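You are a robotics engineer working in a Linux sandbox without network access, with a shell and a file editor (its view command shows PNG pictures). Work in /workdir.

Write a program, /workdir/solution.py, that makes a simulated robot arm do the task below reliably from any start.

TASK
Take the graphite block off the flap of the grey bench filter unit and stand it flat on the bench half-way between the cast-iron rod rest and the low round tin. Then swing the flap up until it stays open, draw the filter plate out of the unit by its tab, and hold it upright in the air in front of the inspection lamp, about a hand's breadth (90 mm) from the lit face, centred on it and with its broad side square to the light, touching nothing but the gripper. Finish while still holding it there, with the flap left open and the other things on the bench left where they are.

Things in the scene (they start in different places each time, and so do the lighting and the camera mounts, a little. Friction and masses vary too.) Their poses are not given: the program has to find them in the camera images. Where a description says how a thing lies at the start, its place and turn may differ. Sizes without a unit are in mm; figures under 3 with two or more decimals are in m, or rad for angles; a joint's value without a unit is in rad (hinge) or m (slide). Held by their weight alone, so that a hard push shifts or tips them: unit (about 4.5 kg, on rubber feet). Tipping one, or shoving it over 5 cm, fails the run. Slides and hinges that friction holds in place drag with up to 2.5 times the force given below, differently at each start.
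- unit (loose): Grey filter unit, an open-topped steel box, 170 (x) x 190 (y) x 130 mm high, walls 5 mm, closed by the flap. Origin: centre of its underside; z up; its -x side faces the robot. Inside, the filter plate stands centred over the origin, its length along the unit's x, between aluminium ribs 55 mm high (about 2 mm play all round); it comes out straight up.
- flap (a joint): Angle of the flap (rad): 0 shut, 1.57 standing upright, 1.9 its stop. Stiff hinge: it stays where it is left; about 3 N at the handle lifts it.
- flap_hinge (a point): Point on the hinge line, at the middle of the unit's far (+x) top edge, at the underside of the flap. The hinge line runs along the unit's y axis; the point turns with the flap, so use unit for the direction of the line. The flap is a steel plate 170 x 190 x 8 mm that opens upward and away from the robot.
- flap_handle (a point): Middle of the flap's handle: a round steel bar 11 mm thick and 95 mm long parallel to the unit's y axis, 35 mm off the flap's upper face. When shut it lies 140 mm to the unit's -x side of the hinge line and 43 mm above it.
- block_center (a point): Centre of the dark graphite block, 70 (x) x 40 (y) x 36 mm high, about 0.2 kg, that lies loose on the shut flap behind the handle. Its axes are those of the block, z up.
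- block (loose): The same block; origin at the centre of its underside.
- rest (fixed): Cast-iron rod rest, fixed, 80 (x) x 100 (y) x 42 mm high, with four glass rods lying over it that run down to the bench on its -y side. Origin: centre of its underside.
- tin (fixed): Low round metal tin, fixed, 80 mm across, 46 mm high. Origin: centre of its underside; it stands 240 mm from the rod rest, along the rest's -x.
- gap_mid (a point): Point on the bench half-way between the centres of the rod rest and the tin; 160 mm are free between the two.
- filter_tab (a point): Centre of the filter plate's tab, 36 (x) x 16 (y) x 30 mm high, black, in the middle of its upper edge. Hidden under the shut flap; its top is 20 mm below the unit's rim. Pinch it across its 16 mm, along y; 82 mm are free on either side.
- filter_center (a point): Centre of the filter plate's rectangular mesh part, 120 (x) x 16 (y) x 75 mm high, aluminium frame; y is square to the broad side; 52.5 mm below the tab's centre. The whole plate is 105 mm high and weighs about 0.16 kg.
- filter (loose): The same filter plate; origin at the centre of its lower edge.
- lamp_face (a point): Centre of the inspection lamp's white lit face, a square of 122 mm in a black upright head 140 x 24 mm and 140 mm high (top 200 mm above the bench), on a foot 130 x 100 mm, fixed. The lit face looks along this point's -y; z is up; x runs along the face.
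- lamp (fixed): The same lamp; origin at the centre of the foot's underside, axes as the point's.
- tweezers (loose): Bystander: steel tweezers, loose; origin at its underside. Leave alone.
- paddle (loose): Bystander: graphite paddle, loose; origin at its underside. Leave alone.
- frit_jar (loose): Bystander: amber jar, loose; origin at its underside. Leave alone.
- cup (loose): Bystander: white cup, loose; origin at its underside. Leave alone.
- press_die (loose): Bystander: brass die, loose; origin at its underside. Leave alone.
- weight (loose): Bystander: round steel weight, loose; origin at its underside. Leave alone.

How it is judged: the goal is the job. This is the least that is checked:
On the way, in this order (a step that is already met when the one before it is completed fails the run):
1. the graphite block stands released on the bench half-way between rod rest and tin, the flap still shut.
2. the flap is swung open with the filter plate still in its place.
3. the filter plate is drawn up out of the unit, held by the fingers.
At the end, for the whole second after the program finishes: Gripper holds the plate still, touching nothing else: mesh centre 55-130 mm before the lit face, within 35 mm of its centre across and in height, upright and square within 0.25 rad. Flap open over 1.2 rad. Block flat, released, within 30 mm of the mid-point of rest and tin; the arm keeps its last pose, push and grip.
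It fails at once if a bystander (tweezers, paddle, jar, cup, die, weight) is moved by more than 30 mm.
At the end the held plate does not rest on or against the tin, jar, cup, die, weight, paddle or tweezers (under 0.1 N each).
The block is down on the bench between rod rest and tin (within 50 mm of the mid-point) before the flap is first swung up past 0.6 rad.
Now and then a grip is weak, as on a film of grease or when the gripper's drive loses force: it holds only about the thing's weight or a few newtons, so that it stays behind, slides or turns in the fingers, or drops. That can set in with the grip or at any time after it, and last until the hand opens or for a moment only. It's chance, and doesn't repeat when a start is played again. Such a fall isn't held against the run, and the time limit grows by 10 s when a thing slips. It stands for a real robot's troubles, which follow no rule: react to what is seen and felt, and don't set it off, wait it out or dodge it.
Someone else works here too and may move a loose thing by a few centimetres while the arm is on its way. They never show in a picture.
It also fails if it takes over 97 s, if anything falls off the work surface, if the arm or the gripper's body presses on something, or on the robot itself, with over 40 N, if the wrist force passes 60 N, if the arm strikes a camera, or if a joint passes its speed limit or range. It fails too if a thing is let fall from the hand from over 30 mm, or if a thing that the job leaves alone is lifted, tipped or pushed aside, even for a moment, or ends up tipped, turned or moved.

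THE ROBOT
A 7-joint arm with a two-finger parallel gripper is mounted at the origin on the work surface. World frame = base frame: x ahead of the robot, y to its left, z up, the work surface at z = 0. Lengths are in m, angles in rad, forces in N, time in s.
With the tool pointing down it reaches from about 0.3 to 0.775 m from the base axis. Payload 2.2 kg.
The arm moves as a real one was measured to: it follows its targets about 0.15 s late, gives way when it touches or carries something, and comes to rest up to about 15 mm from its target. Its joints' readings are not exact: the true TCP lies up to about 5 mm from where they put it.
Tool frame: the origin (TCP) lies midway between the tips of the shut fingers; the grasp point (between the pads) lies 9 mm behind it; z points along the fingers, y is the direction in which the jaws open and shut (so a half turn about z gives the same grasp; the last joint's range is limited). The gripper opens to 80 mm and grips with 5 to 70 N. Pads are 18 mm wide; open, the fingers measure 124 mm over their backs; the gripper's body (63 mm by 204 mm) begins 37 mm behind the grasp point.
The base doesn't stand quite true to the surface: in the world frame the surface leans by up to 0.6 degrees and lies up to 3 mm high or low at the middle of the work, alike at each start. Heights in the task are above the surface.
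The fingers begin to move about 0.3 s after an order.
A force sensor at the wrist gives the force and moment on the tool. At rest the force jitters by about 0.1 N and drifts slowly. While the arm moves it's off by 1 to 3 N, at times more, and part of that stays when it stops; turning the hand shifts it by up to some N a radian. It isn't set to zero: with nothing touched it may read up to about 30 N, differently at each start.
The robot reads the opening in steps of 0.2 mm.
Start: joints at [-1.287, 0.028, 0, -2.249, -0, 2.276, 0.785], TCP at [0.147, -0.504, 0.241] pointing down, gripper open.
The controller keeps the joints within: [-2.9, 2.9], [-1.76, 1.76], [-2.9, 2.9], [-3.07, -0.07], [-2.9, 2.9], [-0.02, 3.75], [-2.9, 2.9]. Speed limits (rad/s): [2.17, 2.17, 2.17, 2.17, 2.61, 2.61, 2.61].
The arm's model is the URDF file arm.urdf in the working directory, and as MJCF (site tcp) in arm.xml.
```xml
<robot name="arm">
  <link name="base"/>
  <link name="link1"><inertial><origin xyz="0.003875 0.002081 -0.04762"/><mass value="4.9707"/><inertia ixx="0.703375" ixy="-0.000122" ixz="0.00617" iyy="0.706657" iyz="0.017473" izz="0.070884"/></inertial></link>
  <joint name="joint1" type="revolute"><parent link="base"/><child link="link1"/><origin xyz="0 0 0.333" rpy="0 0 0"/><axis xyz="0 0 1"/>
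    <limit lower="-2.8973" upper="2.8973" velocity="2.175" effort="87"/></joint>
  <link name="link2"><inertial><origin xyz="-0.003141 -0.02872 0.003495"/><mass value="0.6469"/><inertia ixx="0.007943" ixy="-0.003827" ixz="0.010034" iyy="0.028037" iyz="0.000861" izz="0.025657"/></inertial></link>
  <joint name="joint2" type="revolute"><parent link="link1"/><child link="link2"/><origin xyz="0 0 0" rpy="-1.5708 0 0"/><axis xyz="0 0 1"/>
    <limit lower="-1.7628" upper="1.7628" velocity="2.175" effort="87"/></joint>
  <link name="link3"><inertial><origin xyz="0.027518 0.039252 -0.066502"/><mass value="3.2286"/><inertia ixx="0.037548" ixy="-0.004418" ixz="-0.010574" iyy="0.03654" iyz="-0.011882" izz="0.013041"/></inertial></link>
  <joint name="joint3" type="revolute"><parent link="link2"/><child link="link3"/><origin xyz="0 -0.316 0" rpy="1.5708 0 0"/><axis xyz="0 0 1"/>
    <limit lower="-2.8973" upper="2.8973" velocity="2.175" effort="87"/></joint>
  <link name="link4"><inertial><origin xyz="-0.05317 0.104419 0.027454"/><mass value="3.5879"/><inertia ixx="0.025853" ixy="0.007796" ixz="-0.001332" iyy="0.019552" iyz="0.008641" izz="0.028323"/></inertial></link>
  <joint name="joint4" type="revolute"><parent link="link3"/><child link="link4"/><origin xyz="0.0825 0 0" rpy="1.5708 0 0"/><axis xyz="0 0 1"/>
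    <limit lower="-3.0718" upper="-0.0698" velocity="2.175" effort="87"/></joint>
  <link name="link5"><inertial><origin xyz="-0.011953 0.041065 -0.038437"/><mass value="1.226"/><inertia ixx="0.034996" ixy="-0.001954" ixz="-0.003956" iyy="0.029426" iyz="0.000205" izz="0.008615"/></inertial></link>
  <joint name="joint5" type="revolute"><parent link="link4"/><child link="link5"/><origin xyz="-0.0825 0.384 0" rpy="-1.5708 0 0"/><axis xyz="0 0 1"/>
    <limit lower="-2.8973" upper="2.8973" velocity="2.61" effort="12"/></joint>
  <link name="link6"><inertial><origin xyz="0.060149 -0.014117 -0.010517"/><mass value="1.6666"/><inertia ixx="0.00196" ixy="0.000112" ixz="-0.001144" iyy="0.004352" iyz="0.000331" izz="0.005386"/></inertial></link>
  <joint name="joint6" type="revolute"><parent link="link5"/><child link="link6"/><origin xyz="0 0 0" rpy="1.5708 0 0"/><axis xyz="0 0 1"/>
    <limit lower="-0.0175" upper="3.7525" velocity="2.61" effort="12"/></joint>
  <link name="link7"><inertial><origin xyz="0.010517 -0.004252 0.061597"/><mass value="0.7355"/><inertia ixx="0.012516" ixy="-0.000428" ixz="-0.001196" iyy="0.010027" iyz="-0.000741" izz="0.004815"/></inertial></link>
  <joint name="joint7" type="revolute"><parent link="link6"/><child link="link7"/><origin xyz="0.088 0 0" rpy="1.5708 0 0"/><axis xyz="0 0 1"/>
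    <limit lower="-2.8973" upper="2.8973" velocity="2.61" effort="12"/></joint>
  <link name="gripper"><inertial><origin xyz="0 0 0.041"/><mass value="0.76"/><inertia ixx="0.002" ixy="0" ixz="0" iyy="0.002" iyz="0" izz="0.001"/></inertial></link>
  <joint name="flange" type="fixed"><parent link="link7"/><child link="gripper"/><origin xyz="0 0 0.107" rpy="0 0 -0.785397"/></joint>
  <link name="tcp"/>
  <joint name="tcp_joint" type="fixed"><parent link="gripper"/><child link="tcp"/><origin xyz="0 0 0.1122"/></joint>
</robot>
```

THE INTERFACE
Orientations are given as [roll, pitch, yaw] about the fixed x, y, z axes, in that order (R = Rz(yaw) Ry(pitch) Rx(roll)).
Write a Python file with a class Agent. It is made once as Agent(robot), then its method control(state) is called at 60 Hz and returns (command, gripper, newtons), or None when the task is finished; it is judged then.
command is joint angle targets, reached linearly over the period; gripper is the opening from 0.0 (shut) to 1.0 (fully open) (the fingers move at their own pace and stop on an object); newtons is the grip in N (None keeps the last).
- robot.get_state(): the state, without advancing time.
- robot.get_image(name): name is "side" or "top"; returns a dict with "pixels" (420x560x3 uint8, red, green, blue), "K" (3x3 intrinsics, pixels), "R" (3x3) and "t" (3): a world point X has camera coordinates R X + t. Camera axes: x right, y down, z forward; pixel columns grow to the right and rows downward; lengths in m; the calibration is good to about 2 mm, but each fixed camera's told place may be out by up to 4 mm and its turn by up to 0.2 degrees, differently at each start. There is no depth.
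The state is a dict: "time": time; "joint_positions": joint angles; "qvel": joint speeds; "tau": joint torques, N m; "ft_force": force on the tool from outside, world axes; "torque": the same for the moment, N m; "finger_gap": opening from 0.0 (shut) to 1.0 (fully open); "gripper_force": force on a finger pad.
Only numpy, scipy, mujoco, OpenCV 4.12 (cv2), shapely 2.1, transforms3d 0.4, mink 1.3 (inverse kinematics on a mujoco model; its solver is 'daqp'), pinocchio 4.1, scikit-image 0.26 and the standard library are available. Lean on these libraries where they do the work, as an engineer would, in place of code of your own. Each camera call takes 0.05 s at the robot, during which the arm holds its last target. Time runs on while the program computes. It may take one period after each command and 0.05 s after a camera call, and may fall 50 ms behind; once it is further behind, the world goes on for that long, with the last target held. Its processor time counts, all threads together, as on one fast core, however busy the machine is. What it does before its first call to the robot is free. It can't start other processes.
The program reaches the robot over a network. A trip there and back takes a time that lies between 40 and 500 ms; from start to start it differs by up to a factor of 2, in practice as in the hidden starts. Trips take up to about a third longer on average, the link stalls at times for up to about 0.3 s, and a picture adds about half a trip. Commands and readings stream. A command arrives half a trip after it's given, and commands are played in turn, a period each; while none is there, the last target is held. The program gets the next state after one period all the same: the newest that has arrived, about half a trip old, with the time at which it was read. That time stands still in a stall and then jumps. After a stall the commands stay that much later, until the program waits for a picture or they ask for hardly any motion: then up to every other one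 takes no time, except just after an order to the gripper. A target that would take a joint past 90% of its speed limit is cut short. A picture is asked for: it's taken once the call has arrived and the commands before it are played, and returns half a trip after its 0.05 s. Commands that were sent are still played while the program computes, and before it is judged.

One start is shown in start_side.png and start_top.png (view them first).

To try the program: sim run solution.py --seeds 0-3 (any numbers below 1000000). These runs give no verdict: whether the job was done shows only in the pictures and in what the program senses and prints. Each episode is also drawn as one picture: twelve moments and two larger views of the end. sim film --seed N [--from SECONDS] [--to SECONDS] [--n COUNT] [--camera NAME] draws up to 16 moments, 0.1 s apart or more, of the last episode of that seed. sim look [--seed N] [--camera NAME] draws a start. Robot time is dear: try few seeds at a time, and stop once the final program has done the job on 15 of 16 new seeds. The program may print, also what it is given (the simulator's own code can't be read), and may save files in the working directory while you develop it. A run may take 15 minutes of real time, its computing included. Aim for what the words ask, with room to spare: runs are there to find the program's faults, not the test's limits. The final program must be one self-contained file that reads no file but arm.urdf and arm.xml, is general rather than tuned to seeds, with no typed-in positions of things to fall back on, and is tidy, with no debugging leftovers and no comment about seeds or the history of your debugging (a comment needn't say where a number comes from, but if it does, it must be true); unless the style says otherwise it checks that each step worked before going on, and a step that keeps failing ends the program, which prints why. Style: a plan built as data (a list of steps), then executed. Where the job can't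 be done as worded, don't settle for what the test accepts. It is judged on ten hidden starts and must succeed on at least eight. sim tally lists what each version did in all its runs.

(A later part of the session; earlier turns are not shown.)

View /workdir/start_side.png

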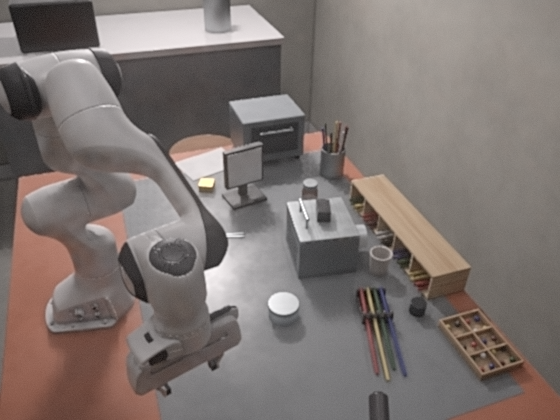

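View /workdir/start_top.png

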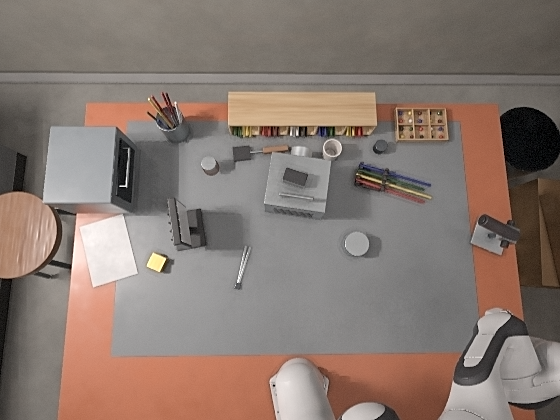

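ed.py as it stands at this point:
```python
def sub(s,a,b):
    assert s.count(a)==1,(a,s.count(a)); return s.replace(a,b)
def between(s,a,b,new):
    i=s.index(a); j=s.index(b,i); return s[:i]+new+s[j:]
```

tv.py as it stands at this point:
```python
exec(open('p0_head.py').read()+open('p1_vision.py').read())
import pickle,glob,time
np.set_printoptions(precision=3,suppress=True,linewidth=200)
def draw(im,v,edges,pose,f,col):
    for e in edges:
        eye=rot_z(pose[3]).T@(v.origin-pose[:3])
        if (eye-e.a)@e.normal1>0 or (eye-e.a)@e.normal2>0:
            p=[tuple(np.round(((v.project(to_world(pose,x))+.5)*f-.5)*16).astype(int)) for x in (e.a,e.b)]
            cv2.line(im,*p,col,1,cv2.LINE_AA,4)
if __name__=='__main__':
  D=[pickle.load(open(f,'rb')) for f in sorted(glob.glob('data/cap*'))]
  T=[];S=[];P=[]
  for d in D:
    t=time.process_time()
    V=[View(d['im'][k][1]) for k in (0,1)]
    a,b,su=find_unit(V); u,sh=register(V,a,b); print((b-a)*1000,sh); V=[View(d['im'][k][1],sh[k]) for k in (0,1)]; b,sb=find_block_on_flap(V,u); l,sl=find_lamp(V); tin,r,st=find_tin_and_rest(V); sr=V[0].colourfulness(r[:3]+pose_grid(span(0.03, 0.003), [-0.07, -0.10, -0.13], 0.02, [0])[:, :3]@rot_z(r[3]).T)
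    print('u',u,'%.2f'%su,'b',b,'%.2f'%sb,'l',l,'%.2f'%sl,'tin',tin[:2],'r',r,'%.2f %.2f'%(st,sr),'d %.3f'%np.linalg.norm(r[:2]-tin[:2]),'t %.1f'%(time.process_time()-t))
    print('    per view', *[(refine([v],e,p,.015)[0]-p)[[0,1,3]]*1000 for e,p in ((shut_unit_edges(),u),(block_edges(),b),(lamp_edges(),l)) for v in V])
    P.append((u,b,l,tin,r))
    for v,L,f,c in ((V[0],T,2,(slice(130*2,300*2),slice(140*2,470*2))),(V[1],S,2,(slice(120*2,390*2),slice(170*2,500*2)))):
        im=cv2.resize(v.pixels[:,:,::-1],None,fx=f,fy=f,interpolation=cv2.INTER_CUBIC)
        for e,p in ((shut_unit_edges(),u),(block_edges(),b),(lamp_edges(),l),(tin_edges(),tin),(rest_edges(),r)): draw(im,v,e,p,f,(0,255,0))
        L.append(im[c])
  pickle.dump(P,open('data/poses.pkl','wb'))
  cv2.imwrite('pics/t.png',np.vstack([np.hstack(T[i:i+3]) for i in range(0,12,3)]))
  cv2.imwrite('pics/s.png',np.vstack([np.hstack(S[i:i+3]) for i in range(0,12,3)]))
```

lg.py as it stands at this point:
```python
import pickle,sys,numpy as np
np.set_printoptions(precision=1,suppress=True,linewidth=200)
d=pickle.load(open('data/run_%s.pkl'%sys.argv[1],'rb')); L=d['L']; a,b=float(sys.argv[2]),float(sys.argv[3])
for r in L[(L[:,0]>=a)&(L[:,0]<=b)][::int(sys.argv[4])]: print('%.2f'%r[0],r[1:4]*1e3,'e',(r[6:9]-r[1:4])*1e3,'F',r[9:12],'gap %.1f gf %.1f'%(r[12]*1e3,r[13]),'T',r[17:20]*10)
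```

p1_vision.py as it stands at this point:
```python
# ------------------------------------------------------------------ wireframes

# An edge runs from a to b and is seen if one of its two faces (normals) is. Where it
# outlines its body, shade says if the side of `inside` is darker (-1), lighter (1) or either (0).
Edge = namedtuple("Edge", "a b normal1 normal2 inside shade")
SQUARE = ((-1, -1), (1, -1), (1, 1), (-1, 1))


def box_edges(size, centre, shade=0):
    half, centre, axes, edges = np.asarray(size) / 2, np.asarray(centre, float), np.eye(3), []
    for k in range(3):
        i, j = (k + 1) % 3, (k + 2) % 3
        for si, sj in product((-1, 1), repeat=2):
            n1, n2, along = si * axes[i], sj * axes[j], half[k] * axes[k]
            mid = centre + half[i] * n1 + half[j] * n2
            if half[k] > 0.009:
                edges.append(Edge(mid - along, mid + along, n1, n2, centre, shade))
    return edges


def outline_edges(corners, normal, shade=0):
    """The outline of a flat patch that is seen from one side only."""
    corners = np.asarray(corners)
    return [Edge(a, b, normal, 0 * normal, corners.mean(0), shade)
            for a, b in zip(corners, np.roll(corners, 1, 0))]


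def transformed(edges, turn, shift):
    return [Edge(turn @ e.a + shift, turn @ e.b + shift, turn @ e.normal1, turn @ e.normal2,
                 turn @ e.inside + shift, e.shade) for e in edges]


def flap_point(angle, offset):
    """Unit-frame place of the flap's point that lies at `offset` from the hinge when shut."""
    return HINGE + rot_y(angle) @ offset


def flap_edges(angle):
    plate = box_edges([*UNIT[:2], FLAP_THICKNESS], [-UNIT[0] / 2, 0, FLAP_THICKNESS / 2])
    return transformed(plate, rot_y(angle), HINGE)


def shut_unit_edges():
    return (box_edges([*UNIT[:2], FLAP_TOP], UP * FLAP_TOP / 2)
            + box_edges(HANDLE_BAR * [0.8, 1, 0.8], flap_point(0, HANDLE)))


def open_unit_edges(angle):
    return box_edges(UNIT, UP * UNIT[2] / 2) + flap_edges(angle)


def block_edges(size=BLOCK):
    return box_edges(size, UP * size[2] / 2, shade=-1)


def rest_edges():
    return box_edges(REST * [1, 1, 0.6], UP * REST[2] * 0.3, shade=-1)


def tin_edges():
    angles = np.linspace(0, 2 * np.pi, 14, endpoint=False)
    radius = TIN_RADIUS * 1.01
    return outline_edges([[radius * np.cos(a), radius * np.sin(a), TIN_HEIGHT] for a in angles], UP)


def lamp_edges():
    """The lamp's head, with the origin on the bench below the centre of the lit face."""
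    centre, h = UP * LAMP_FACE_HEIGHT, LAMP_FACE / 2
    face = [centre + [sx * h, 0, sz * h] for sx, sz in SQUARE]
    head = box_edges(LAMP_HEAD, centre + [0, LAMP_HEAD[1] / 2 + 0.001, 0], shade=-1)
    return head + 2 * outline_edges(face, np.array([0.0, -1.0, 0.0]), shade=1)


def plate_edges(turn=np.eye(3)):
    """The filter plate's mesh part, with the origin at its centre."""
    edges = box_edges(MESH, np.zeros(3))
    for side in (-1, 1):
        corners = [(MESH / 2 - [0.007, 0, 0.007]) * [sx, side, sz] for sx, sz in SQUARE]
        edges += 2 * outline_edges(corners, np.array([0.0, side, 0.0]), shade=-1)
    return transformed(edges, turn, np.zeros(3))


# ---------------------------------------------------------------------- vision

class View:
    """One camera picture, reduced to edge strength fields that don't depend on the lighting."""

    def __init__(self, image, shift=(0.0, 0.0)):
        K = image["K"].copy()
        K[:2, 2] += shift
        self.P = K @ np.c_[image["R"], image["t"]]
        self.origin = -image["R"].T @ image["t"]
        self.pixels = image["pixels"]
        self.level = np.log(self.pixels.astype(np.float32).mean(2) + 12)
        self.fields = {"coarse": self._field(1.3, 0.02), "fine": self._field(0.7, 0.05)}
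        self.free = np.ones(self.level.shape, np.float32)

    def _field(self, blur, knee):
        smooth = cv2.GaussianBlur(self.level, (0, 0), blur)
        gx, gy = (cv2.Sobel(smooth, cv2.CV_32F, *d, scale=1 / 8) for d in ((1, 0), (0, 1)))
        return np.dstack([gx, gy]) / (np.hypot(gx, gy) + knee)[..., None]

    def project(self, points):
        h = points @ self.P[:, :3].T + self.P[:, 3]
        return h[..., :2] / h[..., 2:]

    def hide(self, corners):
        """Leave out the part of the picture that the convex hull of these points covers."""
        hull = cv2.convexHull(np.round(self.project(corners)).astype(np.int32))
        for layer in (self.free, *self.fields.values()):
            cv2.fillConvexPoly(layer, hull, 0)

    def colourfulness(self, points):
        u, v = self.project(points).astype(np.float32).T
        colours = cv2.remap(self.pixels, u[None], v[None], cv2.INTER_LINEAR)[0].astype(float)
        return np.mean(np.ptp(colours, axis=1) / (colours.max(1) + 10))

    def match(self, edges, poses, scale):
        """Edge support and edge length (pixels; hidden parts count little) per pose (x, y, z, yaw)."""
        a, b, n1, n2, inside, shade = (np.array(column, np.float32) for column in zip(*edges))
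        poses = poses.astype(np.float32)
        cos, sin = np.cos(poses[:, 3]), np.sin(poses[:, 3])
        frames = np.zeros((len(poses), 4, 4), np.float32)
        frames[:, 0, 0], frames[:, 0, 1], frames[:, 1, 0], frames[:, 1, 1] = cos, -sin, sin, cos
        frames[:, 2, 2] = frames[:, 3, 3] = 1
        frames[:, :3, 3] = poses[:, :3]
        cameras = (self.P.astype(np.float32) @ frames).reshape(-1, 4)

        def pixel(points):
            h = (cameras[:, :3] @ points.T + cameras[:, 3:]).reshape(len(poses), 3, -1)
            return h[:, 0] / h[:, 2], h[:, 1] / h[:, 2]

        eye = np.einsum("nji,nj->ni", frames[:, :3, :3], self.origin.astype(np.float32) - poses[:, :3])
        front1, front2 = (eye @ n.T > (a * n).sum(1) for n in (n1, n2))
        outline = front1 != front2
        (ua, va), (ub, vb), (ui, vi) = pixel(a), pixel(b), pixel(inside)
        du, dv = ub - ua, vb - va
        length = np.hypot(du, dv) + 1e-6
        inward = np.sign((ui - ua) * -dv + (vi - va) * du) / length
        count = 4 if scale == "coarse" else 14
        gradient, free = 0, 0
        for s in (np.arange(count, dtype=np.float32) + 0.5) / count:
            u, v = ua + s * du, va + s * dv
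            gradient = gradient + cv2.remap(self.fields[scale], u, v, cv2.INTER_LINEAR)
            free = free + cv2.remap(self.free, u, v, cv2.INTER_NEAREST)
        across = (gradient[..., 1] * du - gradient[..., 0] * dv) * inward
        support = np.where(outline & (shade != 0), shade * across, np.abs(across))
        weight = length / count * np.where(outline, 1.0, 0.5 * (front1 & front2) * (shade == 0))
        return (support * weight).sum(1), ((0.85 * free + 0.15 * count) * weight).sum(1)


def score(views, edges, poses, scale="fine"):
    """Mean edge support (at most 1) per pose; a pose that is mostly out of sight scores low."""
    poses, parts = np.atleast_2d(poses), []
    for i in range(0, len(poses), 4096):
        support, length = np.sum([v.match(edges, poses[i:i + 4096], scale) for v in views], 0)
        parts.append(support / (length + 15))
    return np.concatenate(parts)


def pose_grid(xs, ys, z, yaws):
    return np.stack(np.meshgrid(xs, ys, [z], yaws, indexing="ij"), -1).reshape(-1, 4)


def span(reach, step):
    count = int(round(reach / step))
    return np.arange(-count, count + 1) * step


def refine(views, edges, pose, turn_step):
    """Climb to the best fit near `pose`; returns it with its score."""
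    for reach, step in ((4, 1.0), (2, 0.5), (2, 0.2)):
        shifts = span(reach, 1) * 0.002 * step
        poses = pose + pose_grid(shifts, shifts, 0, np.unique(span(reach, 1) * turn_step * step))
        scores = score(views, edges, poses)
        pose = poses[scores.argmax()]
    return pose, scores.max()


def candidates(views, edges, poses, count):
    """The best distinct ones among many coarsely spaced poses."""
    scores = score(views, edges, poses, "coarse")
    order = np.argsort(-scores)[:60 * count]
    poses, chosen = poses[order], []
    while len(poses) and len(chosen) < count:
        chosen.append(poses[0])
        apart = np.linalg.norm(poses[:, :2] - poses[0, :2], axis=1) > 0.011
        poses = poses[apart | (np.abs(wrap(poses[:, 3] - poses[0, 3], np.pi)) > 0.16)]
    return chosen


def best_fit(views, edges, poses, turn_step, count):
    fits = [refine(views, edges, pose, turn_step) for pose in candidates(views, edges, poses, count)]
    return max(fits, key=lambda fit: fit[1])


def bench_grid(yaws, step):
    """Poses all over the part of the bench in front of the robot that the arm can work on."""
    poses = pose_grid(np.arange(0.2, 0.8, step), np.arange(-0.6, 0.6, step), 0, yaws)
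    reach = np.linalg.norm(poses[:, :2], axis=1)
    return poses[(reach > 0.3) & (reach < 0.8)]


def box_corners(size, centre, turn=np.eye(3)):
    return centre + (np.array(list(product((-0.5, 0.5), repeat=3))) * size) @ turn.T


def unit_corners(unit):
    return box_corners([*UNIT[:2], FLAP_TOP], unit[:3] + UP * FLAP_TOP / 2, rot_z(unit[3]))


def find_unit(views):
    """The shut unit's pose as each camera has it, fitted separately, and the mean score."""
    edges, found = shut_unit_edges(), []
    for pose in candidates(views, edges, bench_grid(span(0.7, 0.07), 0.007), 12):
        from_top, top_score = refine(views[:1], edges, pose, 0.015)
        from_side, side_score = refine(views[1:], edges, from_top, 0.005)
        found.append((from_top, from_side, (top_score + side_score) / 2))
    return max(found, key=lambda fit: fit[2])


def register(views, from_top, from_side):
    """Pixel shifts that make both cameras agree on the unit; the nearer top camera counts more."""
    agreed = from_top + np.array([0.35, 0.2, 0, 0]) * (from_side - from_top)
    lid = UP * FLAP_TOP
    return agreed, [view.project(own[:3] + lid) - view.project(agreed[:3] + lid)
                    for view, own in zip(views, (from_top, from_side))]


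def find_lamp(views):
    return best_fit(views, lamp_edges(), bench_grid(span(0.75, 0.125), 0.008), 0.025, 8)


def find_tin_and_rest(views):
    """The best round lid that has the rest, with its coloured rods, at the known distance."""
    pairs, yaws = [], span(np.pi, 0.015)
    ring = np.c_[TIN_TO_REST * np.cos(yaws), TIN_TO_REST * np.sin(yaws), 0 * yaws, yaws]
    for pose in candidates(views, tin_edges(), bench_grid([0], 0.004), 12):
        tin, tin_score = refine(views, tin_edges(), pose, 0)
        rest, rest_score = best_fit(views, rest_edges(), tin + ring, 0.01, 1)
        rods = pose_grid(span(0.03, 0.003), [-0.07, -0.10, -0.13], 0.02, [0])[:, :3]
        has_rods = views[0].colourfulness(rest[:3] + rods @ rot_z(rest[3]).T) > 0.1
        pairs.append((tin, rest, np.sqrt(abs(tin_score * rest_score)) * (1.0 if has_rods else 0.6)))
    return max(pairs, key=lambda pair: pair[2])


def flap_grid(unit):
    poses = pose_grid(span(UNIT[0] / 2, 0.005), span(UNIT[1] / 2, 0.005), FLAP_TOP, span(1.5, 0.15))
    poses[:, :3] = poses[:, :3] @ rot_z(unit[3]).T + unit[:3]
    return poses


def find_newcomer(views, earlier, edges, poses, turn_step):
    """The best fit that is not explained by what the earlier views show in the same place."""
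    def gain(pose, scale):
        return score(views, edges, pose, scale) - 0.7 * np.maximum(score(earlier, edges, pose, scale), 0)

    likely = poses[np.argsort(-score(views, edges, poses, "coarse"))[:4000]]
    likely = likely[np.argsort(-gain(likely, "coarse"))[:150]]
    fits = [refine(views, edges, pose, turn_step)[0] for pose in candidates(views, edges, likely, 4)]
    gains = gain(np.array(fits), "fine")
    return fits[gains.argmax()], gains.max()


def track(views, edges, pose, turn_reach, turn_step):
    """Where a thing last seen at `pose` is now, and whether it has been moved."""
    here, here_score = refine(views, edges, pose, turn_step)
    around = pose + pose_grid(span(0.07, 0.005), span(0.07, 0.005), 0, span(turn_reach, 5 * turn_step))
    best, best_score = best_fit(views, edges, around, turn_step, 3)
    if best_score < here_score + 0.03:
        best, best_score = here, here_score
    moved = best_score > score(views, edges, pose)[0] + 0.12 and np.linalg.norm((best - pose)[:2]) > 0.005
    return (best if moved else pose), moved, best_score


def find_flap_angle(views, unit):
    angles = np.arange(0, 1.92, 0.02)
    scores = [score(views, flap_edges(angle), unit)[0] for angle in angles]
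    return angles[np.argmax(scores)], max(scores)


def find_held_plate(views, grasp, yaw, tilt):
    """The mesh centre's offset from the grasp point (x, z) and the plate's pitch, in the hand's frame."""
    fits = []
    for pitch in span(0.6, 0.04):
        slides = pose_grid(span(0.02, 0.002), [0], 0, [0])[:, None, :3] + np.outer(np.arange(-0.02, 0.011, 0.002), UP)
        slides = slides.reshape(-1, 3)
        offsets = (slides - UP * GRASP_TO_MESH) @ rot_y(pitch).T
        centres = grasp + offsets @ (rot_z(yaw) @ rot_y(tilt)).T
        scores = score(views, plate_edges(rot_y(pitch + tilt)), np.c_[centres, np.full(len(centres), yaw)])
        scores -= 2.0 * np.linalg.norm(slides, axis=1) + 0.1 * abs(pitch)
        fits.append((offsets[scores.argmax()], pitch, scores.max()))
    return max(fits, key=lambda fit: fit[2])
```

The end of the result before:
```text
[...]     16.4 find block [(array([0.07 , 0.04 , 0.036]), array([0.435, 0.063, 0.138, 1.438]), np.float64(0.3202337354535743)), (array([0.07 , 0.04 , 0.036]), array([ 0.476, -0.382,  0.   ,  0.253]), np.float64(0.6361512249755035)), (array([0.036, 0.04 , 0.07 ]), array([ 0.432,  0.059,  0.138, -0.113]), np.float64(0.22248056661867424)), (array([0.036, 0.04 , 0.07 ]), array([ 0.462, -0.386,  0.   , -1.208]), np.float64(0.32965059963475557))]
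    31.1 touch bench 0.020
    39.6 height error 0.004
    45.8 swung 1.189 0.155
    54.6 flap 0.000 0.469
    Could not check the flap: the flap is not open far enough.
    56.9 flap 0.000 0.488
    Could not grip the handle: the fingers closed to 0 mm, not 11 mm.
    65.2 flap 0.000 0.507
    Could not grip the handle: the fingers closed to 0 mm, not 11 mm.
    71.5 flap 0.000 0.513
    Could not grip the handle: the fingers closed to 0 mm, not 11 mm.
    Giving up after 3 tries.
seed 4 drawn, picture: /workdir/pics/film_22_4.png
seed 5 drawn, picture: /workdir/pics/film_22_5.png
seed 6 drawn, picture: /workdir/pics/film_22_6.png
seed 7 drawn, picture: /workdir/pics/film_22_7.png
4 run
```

```bash
cd /workdir; python - <<'E'
import pickle,numpy as np,cv2
exec(open('tv.py').read().split("if __name__")[0])
T=[]
for id,k in [('6854465730',2),('6854467601',1),('6854466713',2),('6854505257',2),('6854505257',6)]:
    d=pickle.load(open('data/run_%s.pkl'%id,'rb')); I=d['ims']
    a=I[2*k]['im']['pixels'][100:320,200:520,::-1]; b=I[2*k+1]['im']['pixels'][(200 if k==2 else 110):(420 if k==2 else 330),180:500,::-1]
    T.append(cv2.resize(np.hstack([a,b]),None,fx=2,fy=2,interpolation=cv2.INTER_CUBIC)); print(I[2*k]['state']['time'])
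cv2.imwrite('pics/t.png',np.vstack(T))
E
sim film --seed 6 --from 9.4 --to 10.6 --n 12
```

View /workdir/pics/t.png

```text
17.4417
6.3333
14.8333
16.3667
54.65
picture: /workdir/pics/part_0_6.png
```

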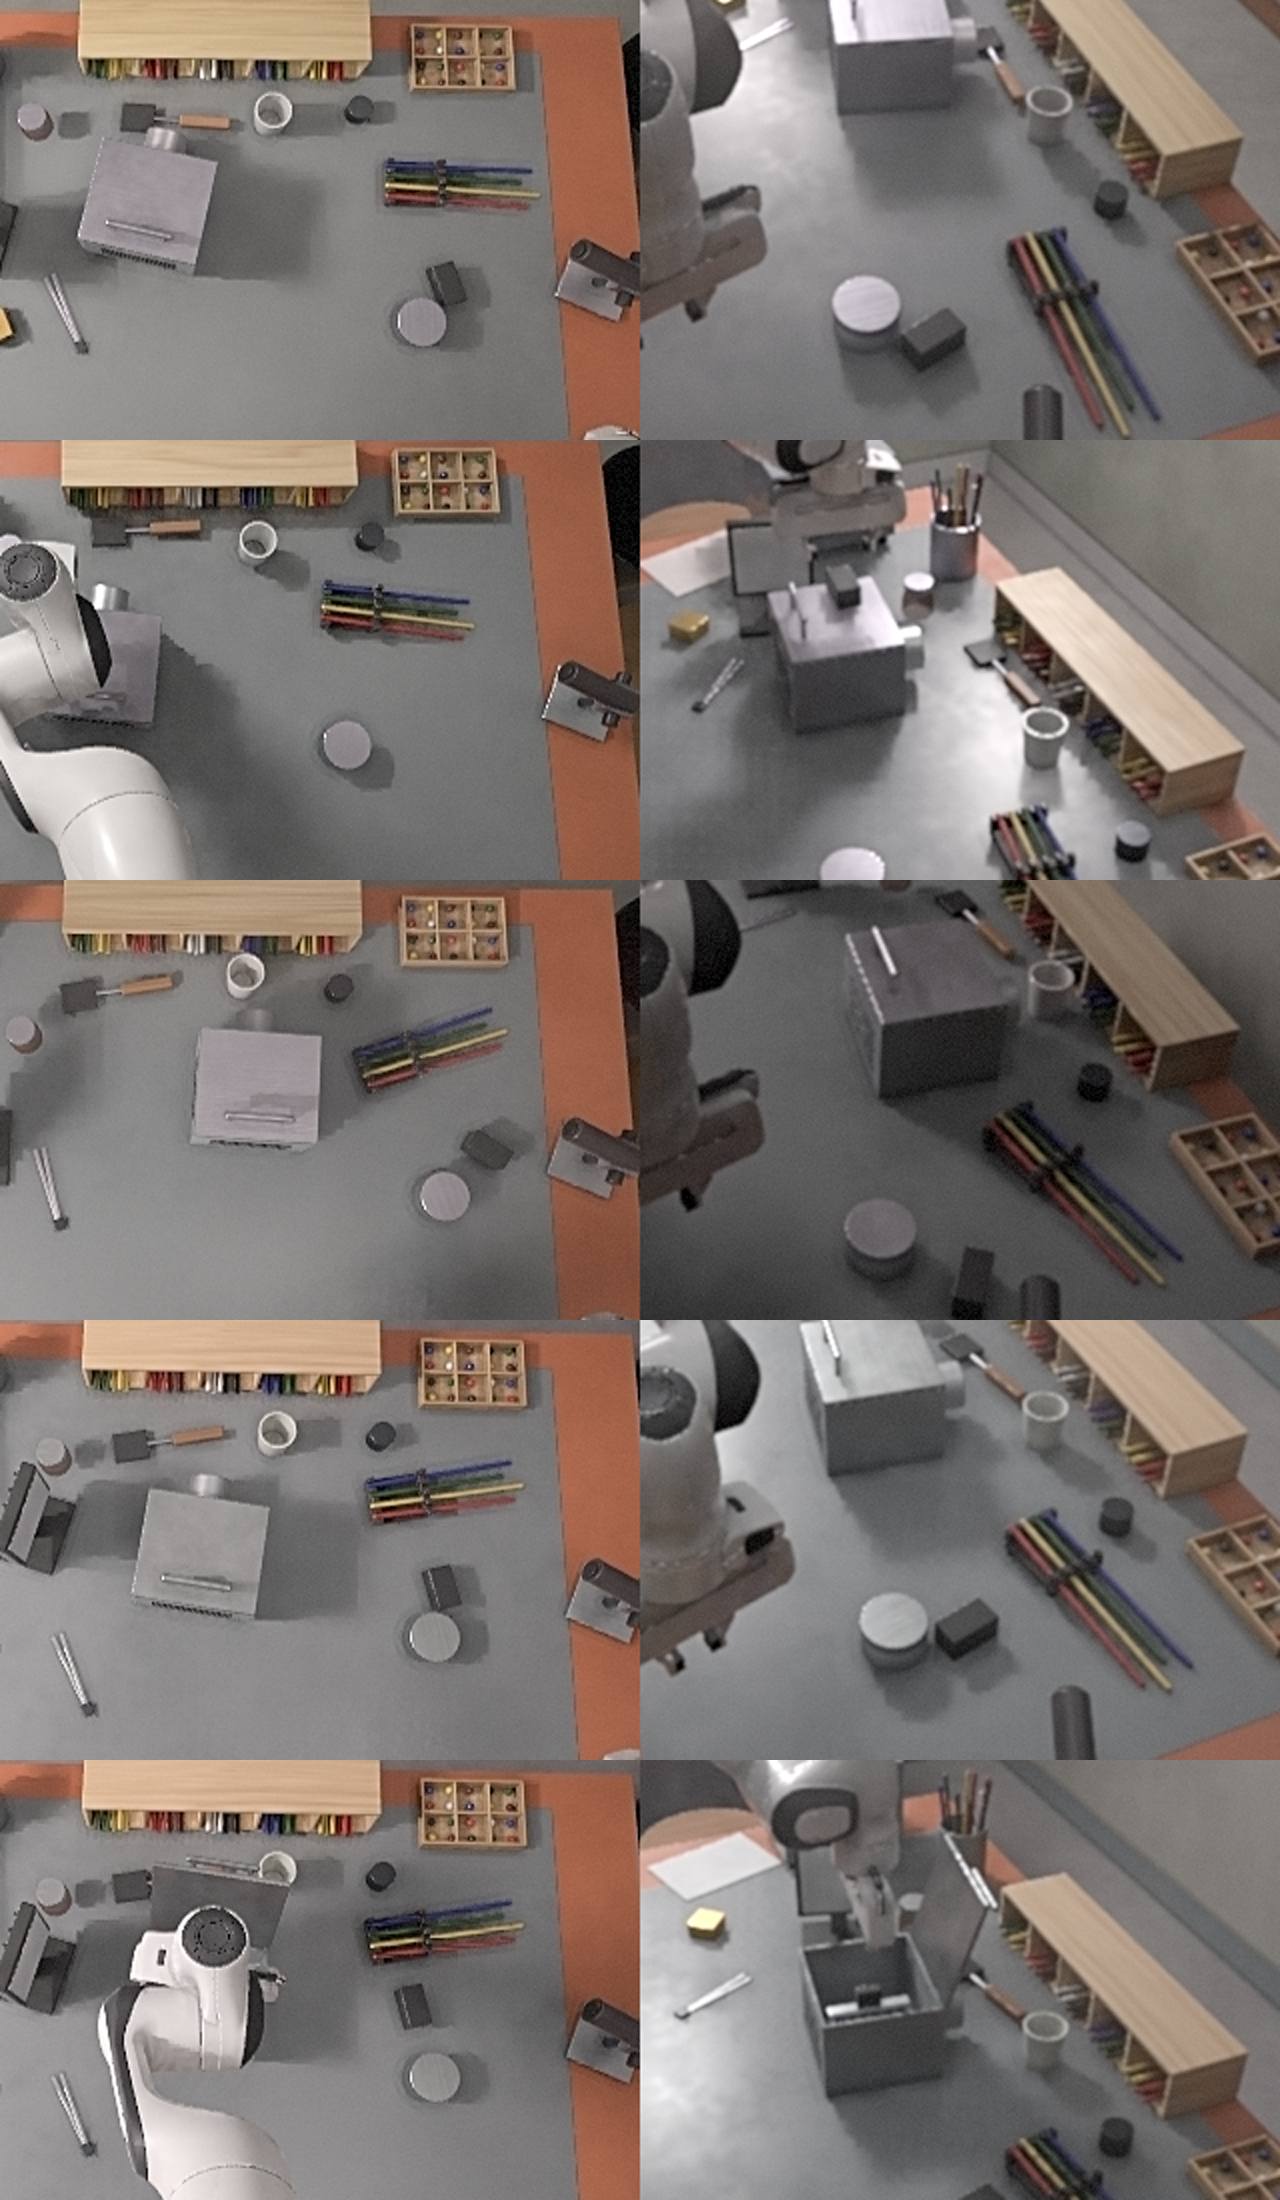

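```bash
cd /workdir; python - <<'E'
from ed import *
s=open('p1_vision.py').read()
s=between(s,"def find_flap_angle","def find_held_plate",'''def find_flap_angle(views, unit, low, high):
    """The flap's angle, from its handle and from those edges that don't lie along the unit's rim."""
    def evidence(angle):
        edges = [e for e in flap_edges(angle) if (e.a[2] + e.b[2]) / 2 > FLAP_TOP + 0.008]
        edges += 2 * transformed(box_edges(HANDLE_BAR * [0.8, 1, 0.8], HANDLE), rot_y(angle), HINGE)
        support, length = np.sum([view.match(edges, unit[None], "fine") for view in views], 0)
        return support[0] - 0.2 * length[0]

    return max(np.arange(max(low, 0), min(high, FLAP_STOP) + 0.01, 0.02), key=evidence)


def likeness(views, earlier, corners):
    """Correlation between now and earlier of the edges in and around a body, as far as it is in sight."""
    now, then = [], []
    for view, old in zip(views, earlier):
        patch = np.zeros(view.free.shape, np.uint8)
        cv2.fillConvexPoly(patch, cv2.convexHull(np.round(view.project(corners)).astype(np.int32)), 1)
        patch = (cv2.dilate(patch, np.ones((5, 5))) * view.free * old.free) > 0
        now.append(view.fields["fine"][patch].ravel())
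        then.append(old.fields["fine"][patch].ravel())
    now, then = np.concatenate(now), np.concatenate(then)
    return now @ then / (np.linalg.norm(now) * np.linalg.norm(then) + 1e-6)


''')
open('p1_vision.py','w').write(s)
E
cat > tv2.py <<'E'
exec(open('tv.py').read().split("if __name__")[0]+open('p2_arm.py').read())
import os
def views(d,k):
    e=d['ims'][2*k]; a=Arm(e['state']); V=[View(d['ims'][2*k+i]['im'],d['ims'][-1]['know']['shifts'][i]) for i in (0,1)]
    for v in V:
        for o in a.outlines(): v.hide(o)
    return V,e['know'],e['state']['time']
if __name__=='__main__':
  for f in sorted(glob.glob('data/run_*')):
    d=pickle.load(open(f,'rb')); V0,_,_=views(d,0); V,k,t=views(d,1); b=k['block']
    c=box_corners(BLOCK,b[:3]+UP*.018,rot_z(b[3])); V2,_,_=views(d,min(3,len(d['ims'])//2-1))
    print(f,'like %.2f'%likeness(V,V0,c),'later %.2f'%likeness(V2,V0,c),[ '%.0f:%.2f/%.2f'%(t,k['flap'],find_flap_angle(V,k['unit'],0,2)) for V,k,t in (views(d,i) for i in range(2,len(d['ims'])//2))])
E
python tv2.py
```

```text
data/run_6445587316.pkl like 0.97 later 0.98 ['8:0.00/1.46', '12:0.00/0.10', '14:0.00/0.10', '16:0.00/1.48', '28:0.00/0.10', '31:0.00/0.10', '49:1.84/1.80', '51:1.78/1.80', '60:1.78/1.80', '68:1.78/1.80']
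data/run_6698844238.pkl like 0.98 later 0.29 ['20:0.00/0.10', '23:0.00/0.10', '41:1.84/1.88', '42:1.86/1.86', '50:1.86/1.88', '56:1.86/1.86']
data/run_6698846191.pkl like 0.96 later 0.31 ['17:0.00/0.10', '19:0.00/0.04', '37:1.84/1.82', '39:1.82/1.82', '45:1.82/1.80', '53:1.82/1.80']
data/run_6698991061.pkl like 0.98 later 0.23 ['17:0.00/0.00', '20:0.00/0.02', '38:1.84/1.80', '40:1.82/1.88', '47:1.82/1.82', '53:1.82/1.86']
data/run_6698999142.pkl like 0.97 later 0.05 ['11:0.00/0.10', '22:0.00/0.10', '25:0.00/0.10', '44:1.84/1.86', '46:1.88/1.86', '54:1.88/1.86', '61:1.88/1.86']
data/run_6854465730.pkl like 0.99 later 0.18 ['17:0.00/0.10', '22:0.00/0.10', '27:0.00/0.10', '33:0.00/0.10']
data/run_6854466713.pkl like 0.84 later 0.08 ['15:0.00/0.10', '19:0.00/0.10', '20:0.00/0.10', '27:0.00/0.10', '33:0.00/0.10', '35:0.00/0.10']
data/run_6854467601.pkl like 0.98 later 0.98 ['8:0.00/0.02', '15:0.00/0.02', '21:0.00/0.02']
data/run_6854505257.pkl like 0.98 later 0.07 ['16:0.00/0.10', '20:0.00/0.10', '34:0.00/0.10', '37:0.00/0.10', '55:1.84/1.80', '57:0.00/1.80', '60:0.00/1.80', '65:0.00/1.80', '67:0.00/1.80', '72:0.00/1.80', '73:0.00/1.80']
```

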